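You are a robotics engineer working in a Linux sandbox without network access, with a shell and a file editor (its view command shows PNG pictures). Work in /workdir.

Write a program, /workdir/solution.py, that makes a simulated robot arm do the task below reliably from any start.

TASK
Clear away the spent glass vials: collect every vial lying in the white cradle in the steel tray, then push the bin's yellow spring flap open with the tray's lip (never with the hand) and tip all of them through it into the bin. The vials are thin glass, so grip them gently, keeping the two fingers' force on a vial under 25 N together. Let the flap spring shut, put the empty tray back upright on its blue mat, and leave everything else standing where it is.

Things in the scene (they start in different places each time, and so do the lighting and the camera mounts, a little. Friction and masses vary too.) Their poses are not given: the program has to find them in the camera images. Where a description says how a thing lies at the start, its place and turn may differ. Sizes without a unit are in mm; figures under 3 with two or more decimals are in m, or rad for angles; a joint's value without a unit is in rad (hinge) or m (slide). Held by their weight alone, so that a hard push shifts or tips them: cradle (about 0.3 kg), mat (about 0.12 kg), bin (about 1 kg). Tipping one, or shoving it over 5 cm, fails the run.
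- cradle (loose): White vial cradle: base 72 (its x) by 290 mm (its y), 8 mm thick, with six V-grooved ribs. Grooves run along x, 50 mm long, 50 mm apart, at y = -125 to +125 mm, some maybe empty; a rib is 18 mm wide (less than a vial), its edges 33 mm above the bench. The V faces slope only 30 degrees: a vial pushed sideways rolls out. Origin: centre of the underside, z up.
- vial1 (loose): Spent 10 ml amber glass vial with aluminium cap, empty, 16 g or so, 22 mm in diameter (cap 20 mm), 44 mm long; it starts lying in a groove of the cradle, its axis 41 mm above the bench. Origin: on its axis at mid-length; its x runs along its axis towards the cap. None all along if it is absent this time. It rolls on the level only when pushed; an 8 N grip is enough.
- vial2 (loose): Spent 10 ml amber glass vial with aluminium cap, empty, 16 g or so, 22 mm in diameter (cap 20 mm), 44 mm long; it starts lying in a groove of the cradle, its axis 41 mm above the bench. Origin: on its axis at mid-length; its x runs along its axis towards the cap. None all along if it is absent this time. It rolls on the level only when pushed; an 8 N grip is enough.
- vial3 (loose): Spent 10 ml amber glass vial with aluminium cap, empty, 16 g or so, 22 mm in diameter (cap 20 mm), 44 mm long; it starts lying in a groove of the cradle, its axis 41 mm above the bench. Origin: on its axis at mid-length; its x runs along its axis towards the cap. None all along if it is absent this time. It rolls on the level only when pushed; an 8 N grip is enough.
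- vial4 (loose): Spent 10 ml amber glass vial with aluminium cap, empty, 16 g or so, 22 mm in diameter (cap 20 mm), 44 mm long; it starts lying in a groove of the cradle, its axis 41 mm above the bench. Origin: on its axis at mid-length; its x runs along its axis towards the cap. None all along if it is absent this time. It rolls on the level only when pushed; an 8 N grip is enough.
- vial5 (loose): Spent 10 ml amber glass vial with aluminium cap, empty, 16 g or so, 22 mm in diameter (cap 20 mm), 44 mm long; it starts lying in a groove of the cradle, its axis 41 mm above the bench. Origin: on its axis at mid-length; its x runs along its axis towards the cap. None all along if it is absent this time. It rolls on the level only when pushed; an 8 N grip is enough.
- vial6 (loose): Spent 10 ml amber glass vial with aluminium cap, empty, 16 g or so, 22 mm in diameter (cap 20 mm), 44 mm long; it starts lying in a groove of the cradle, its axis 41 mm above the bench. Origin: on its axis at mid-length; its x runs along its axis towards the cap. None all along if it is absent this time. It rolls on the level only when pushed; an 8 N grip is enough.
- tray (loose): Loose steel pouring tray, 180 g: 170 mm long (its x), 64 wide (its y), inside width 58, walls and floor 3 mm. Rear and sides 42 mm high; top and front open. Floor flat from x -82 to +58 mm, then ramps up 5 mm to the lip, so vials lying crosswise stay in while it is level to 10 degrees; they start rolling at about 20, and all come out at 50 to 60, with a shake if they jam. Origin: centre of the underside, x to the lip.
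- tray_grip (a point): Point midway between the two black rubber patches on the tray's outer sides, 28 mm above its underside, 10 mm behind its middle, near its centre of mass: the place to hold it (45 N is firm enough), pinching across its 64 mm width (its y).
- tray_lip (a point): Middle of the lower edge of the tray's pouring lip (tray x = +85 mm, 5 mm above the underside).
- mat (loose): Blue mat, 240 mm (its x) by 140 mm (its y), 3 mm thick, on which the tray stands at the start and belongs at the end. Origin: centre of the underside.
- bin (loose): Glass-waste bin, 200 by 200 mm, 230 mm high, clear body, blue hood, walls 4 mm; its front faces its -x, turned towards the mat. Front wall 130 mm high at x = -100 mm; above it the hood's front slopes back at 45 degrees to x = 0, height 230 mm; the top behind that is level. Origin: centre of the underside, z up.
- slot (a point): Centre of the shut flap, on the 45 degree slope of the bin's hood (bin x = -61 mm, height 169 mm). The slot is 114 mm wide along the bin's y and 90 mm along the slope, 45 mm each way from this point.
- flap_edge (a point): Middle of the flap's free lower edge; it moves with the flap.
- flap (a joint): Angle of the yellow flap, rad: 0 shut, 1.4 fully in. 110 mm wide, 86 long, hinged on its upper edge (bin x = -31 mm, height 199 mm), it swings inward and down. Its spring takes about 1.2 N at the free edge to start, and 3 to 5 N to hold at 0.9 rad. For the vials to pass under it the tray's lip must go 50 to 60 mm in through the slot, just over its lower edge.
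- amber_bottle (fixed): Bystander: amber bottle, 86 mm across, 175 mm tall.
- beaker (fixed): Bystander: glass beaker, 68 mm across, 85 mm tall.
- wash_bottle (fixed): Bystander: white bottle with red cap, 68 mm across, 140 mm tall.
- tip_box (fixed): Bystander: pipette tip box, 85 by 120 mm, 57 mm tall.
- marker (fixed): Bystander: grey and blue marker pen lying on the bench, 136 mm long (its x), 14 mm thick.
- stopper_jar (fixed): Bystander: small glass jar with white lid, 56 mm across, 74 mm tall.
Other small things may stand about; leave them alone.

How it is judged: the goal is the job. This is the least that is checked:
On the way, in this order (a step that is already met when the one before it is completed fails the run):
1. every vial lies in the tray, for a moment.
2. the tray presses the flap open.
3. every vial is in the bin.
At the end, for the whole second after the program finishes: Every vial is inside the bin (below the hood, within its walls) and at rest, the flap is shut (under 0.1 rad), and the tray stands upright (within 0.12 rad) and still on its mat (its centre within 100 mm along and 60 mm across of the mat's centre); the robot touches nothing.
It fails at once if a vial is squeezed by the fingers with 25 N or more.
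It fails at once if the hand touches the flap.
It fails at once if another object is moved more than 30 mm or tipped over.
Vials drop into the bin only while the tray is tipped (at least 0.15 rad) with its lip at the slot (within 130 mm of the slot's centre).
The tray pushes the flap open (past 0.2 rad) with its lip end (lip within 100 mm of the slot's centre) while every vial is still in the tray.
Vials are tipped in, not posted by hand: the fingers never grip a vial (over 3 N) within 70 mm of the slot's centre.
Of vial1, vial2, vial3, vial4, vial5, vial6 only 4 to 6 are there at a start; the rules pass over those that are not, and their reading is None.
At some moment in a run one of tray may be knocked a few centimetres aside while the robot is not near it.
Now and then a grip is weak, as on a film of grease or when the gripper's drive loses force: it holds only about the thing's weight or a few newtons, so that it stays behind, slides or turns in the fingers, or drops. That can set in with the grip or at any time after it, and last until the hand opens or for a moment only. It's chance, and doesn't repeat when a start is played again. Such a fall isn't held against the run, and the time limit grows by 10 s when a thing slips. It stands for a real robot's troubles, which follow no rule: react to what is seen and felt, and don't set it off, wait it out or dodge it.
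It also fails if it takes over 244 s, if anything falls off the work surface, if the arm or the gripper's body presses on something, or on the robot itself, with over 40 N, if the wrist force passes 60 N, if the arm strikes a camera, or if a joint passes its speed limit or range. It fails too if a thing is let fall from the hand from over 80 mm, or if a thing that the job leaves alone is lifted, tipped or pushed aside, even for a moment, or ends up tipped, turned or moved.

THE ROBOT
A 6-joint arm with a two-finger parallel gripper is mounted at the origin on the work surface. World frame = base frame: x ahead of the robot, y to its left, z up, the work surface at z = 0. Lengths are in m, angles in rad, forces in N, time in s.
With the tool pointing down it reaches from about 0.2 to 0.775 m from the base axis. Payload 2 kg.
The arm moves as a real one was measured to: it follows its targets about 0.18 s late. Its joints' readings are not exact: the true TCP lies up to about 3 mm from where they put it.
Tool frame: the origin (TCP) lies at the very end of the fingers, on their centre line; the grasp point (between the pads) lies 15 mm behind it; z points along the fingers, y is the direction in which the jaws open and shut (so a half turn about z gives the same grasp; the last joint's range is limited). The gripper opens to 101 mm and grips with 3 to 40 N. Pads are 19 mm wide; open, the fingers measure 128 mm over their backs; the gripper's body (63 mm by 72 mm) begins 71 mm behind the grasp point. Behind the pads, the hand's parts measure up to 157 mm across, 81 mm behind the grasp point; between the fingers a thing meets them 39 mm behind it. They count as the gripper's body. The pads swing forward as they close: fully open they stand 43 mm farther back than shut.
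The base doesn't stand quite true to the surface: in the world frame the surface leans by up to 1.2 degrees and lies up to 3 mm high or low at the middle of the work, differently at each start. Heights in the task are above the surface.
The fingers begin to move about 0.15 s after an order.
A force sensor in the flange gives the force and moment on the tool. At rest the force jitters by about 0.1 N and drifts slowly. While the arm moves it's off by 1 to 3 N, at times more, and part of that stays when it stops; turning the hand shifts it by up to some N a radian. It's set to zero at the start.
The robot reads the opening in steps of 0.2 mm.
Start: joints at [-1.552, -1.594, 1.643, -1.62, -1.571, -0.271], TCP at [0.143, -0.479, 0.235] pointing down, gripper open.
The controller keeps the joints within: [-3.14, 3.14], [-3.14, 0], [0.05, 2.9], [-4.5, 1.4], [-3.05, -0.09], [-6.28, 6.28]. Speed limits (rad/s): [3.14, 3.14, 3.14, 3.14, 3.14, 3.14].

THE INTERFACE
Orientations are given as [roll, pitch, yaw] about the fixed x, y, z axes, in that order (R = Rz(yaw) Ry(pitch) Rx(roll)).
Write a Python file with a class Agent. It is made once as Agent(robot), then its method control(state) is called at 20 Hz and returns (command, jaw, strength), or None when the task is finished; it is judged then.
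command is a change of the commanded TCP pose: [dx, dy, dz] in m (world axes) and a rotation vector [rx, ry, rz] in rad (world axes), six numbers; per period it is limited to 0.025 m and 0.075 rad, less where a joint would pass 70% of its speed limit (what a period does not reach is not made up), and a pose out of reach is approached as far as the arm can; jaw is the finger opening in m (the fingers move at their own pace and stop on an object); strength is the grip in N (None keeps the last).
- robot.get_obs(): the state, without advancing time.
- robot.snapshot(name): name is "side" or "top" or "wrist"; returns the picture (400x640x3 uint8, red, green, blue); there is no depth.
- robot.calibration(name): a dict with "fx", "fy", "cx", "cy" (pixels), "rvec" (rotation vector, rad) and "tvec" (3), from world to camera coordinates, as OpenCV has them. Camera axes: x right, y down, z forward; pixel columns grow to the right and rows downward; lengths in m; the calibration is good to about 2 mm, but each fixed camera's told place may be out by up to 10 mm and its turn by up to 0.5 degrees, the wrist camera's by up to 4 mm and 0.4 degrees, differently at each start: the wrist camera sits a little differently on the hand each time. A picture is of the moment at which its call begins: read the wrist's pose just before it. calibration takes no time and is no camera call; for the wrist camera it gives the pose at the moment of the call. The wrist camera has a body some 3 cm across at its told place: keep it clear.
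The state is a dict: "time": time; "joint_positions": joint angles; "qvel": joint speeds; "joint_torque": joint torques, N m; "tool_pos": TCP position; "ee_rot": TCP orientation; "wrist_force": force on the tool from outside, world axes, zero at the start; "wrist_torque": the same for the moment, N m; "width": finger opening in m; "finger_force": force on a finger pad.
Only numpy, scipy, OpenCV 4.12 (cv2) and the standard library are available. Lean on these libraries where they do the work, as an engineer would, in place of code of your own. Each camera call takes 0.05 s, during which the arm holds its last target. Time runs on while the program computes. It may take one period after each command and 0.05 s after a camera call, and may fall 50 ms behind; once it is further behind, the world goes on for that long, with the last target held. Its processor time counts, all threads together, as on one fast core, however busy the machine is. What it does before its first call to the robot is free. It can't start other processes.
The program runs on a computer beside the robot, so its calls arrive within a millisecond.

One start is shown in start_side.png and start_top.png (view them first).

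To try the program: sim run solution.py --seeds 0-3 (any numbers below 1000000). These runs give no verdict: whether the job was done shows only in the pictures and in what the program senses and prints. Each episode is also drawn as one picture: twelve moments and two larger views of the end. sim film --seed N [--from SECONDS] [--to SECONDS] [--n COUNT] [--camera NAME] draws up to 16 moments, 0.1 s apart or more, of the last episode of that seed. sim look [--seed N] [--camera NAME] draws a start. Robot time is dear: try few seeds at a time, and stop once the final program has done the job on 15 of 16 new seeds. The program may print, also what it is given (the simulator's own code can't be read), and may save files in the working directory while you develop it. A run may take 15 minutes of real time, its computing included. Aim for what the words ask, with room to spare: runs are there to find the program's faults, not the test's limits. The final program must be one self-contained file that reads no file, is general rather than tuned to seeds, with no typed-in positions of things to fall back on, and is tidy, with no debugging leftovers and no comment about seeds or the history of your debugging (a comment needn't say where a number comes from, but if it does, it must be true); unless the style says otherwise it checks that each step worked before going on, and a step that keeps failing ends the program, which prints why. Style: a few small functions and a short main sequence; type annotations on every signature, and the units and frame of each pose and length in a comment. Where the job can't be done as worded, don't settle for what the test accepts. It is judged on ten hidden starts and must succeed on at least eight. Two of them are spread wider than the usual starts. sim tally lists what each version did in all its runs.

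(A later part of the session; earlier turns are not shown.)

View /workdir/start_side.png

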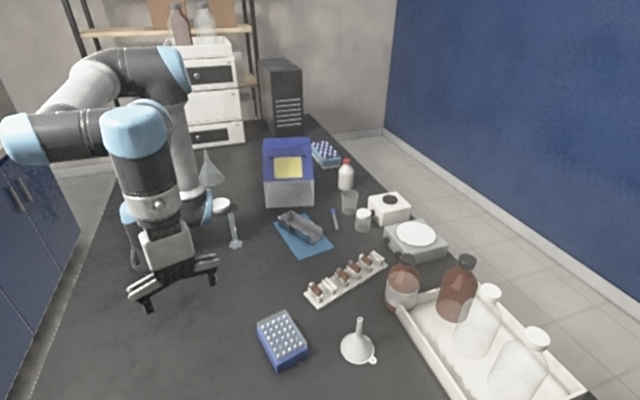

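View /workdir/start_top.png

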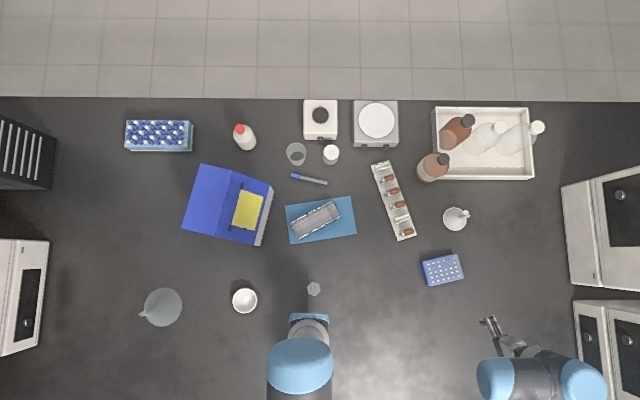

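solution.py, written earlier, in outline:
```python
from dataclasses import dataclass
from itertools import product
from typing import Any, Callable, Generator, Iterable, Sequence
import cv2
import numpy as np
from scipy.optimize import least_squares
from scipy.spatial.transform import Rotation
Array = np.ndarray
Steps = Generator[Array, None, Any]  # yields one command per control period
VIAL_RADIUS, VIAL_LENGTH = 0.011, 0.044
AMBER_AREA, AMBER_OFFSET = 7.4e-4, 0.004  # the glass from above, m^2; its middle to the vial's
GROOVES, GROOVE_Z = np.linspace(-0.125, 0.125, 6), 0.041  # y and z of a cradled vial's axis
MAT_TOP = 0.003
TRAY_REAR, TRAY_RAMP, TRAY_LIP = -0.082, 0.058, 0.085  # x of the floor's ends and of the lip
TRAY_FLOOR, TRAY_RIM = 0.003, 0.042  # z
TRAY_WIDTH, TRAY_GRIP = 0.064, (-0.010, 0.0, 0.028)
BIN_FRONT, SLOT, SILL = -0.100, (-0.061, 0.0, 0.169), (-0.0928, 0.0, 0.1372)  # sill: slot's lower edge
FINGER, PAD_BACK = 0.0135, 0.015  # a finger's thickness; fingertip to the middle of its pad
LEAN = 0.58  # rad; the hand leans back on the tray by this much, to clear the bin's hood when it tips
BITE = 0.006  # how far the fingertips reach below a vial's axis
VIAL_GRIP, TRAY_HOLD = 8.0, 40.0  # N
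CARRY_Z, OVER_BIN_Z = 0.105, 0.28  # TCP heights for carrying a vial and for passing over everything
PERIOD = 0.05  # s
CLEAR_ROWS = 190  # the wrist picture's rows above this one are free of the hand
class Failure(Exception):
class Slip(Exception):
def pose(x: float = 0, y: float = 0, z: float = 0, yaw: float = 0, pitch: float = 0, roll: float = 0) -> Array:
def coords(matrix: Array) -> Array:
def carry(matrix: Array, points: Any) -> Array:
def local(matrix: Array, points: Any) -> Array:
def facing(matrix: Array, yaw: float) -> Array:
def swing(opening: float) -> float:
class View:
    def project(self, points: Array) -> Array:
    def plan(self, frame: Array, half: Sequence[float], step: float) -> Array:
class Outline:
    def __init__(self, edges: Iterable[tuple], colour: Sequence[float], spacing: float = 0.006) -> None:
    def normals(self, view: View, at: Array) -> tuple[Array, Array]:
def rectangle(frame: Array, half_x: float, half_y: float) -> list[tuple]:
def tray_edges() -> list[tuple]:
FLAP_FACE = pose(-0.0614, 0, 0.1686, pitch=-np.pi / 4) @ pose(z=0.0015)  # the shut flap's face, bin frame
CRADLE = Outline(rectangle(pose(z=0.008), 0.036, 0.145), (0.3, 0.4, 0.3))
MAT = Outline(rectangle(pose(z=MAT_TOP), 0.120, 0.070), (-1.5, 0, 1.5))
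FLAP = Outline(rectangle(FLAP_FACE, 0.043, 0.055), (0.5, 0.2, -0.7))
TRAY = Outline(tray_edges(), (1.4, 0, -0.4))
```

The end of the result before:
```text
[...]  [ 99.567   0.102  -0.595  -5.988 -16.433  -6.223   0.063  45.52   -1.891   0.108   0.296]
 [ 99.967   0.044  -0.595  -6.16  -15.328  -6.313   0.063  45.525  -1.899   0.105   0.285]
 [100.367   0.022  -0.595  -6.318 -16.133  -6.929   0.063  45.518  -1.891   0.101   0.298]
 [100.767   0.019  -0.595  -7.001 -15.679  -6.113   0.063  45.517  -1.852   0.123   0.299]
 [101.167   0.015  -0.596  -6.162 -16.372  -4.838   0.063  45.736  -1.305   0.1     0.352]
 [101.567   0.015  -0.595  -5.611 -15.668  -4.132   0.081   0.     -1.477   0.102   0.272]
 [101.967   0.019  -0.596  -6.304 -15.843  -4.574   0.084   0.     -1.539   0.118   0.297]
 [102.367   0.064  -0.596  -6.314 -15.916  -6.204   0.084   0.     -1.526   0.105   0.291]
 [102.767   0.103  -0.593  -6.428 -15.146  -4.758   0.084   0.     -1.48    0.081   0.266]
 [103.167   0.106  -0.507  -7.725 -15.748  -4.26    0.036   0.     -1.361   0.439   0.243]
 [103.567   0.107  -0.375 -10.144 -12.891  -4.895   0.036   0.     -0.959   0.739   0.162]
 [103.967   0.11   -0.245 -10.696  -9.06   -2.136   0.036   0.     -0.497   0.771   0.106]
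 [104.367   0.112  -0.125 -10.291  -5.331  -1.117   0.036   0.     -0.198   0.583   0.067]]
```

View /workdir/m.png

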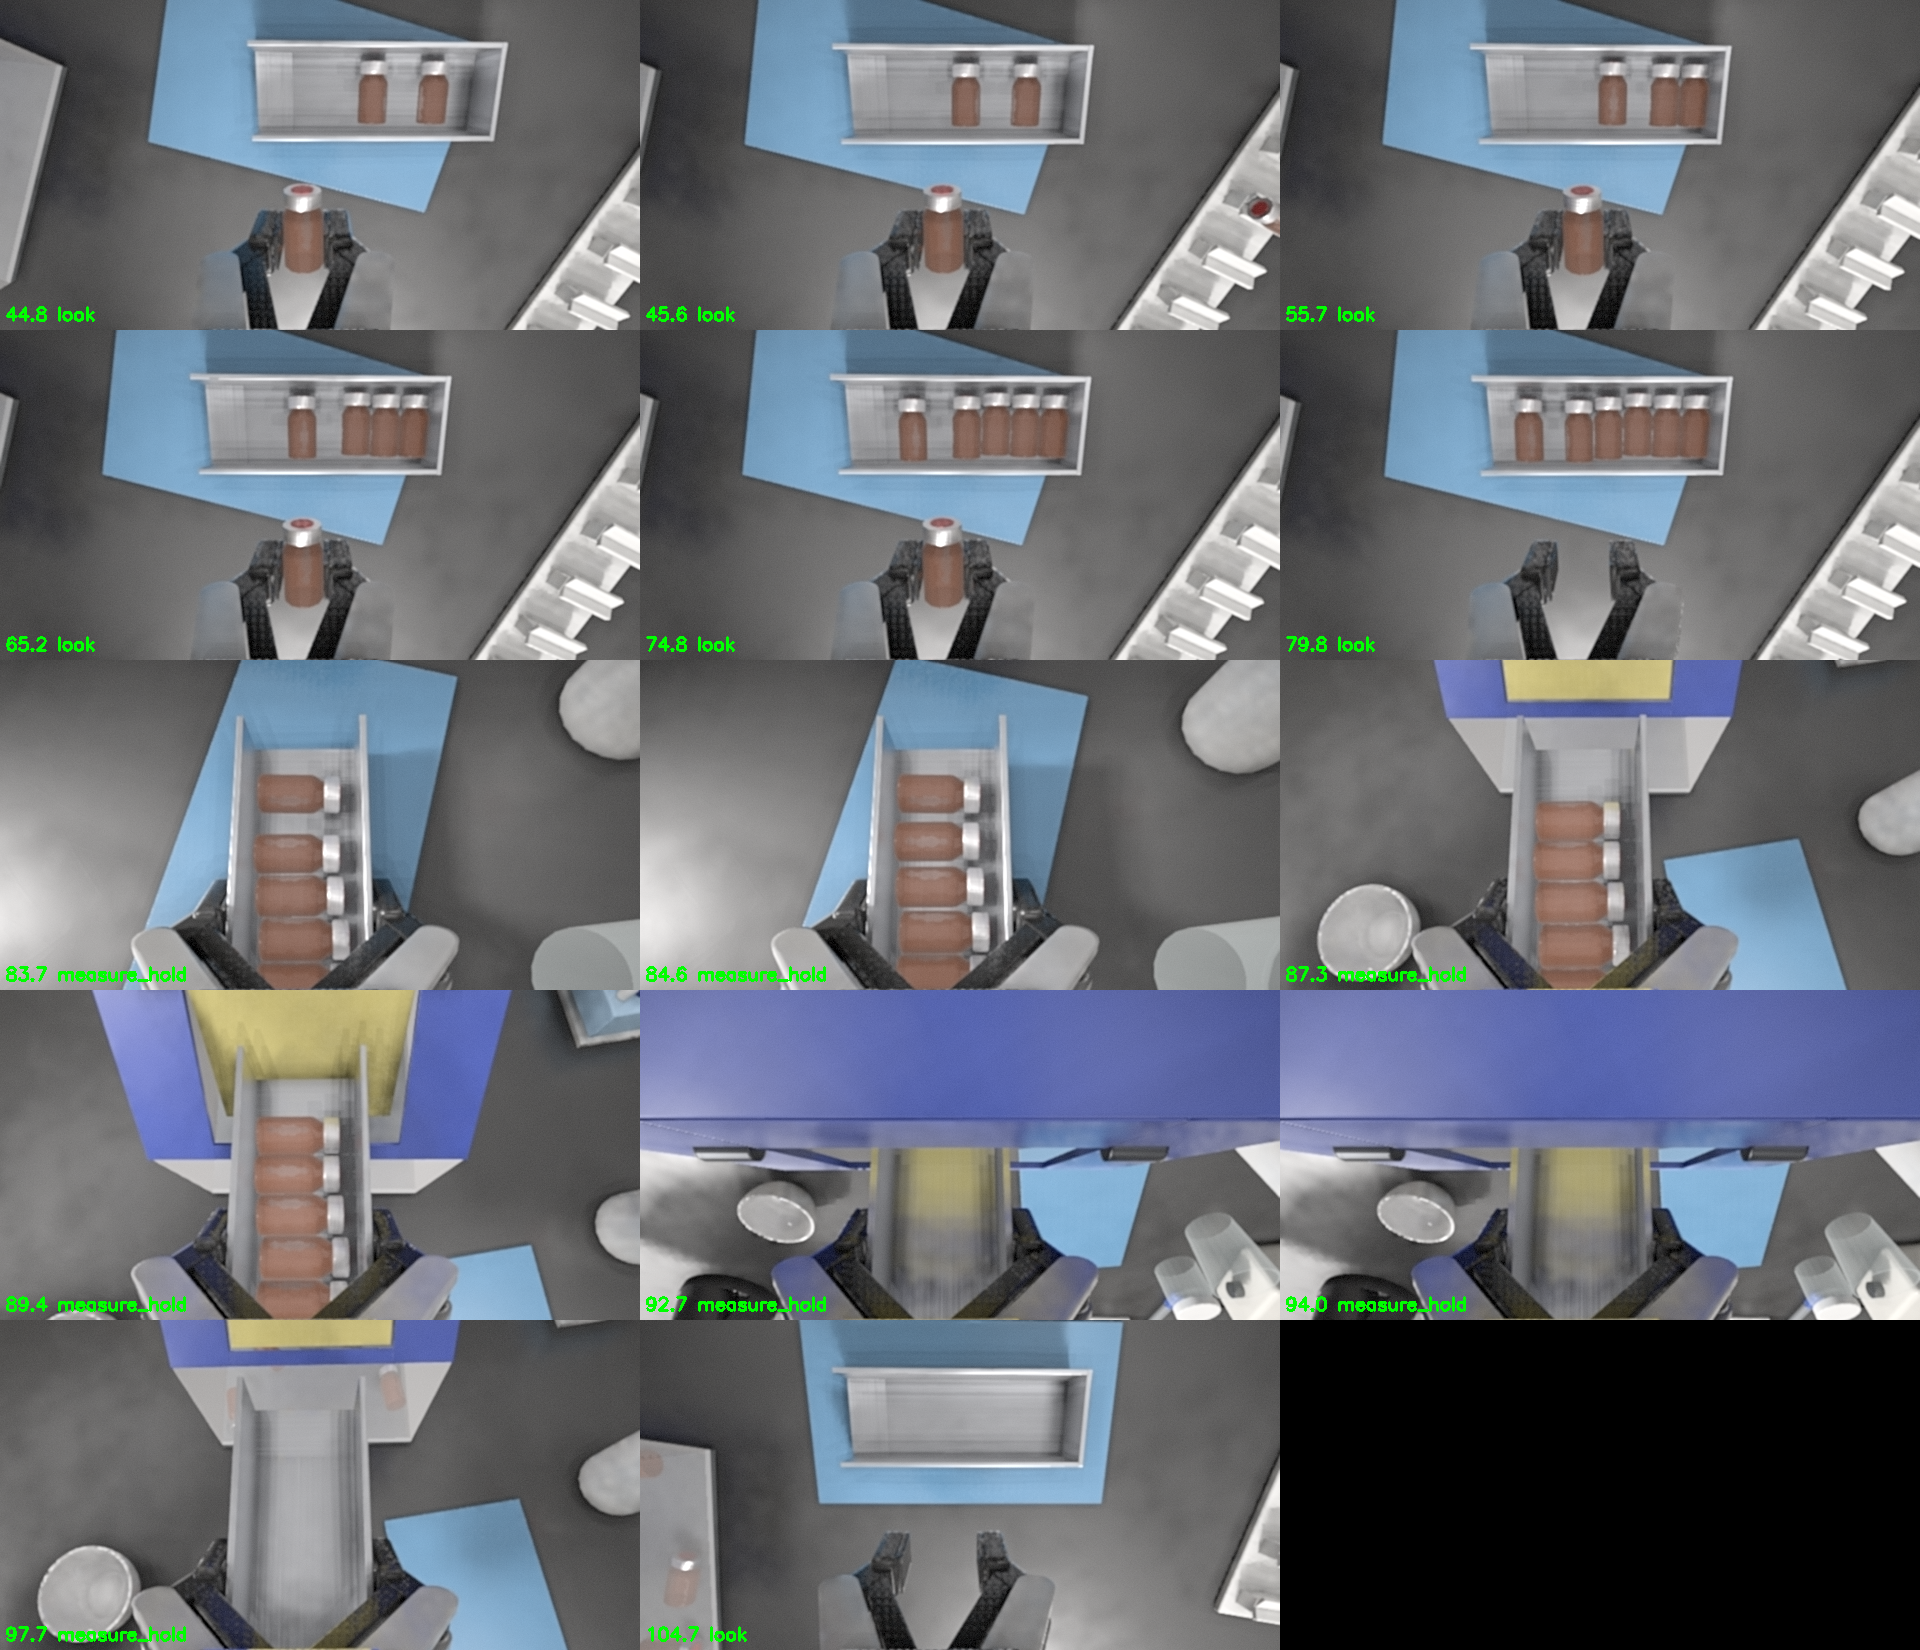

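```bash
cd /workdir; cat > t4.py <<'E'
from solution import *
import pickle,sys
np.set_printoptions(precision=4,suppress=True,linewidth=170)
L=pickle.load(open('d/run_05aa3a9e.pk','rb'))
hold=np.linalg.inv(pose(*TRAY_GRIP, pitch=-LEAN) @ pose(z=-PAD_BACK - swing(TRAY_WIDTH)))
I=[]
for v in L['views']:
    if v[5]!='measure_hold': continue
    vw=View(*v[1:5]); im=cv2.resize(vw.image[30:270,200:420],None,fx=2.2,fy=2.2)
    for p in vw.project(carry(vw.hand@hold,TRAY.points)): cv2.circle(im,tuple(np.int32(((p-(200,30))*2.2+.6)*16)),14,(0,255,0),-1,cv2.LINE_AA,4)
    I.append(im[...,::-1])
I.append(I[0]*0)
cv2.imwrite('m.png',np.vstack([np.hstack(I[:4]),np.hstack(I[4:8])]))
E
python3 t4.py
```

View /workdir/m.png

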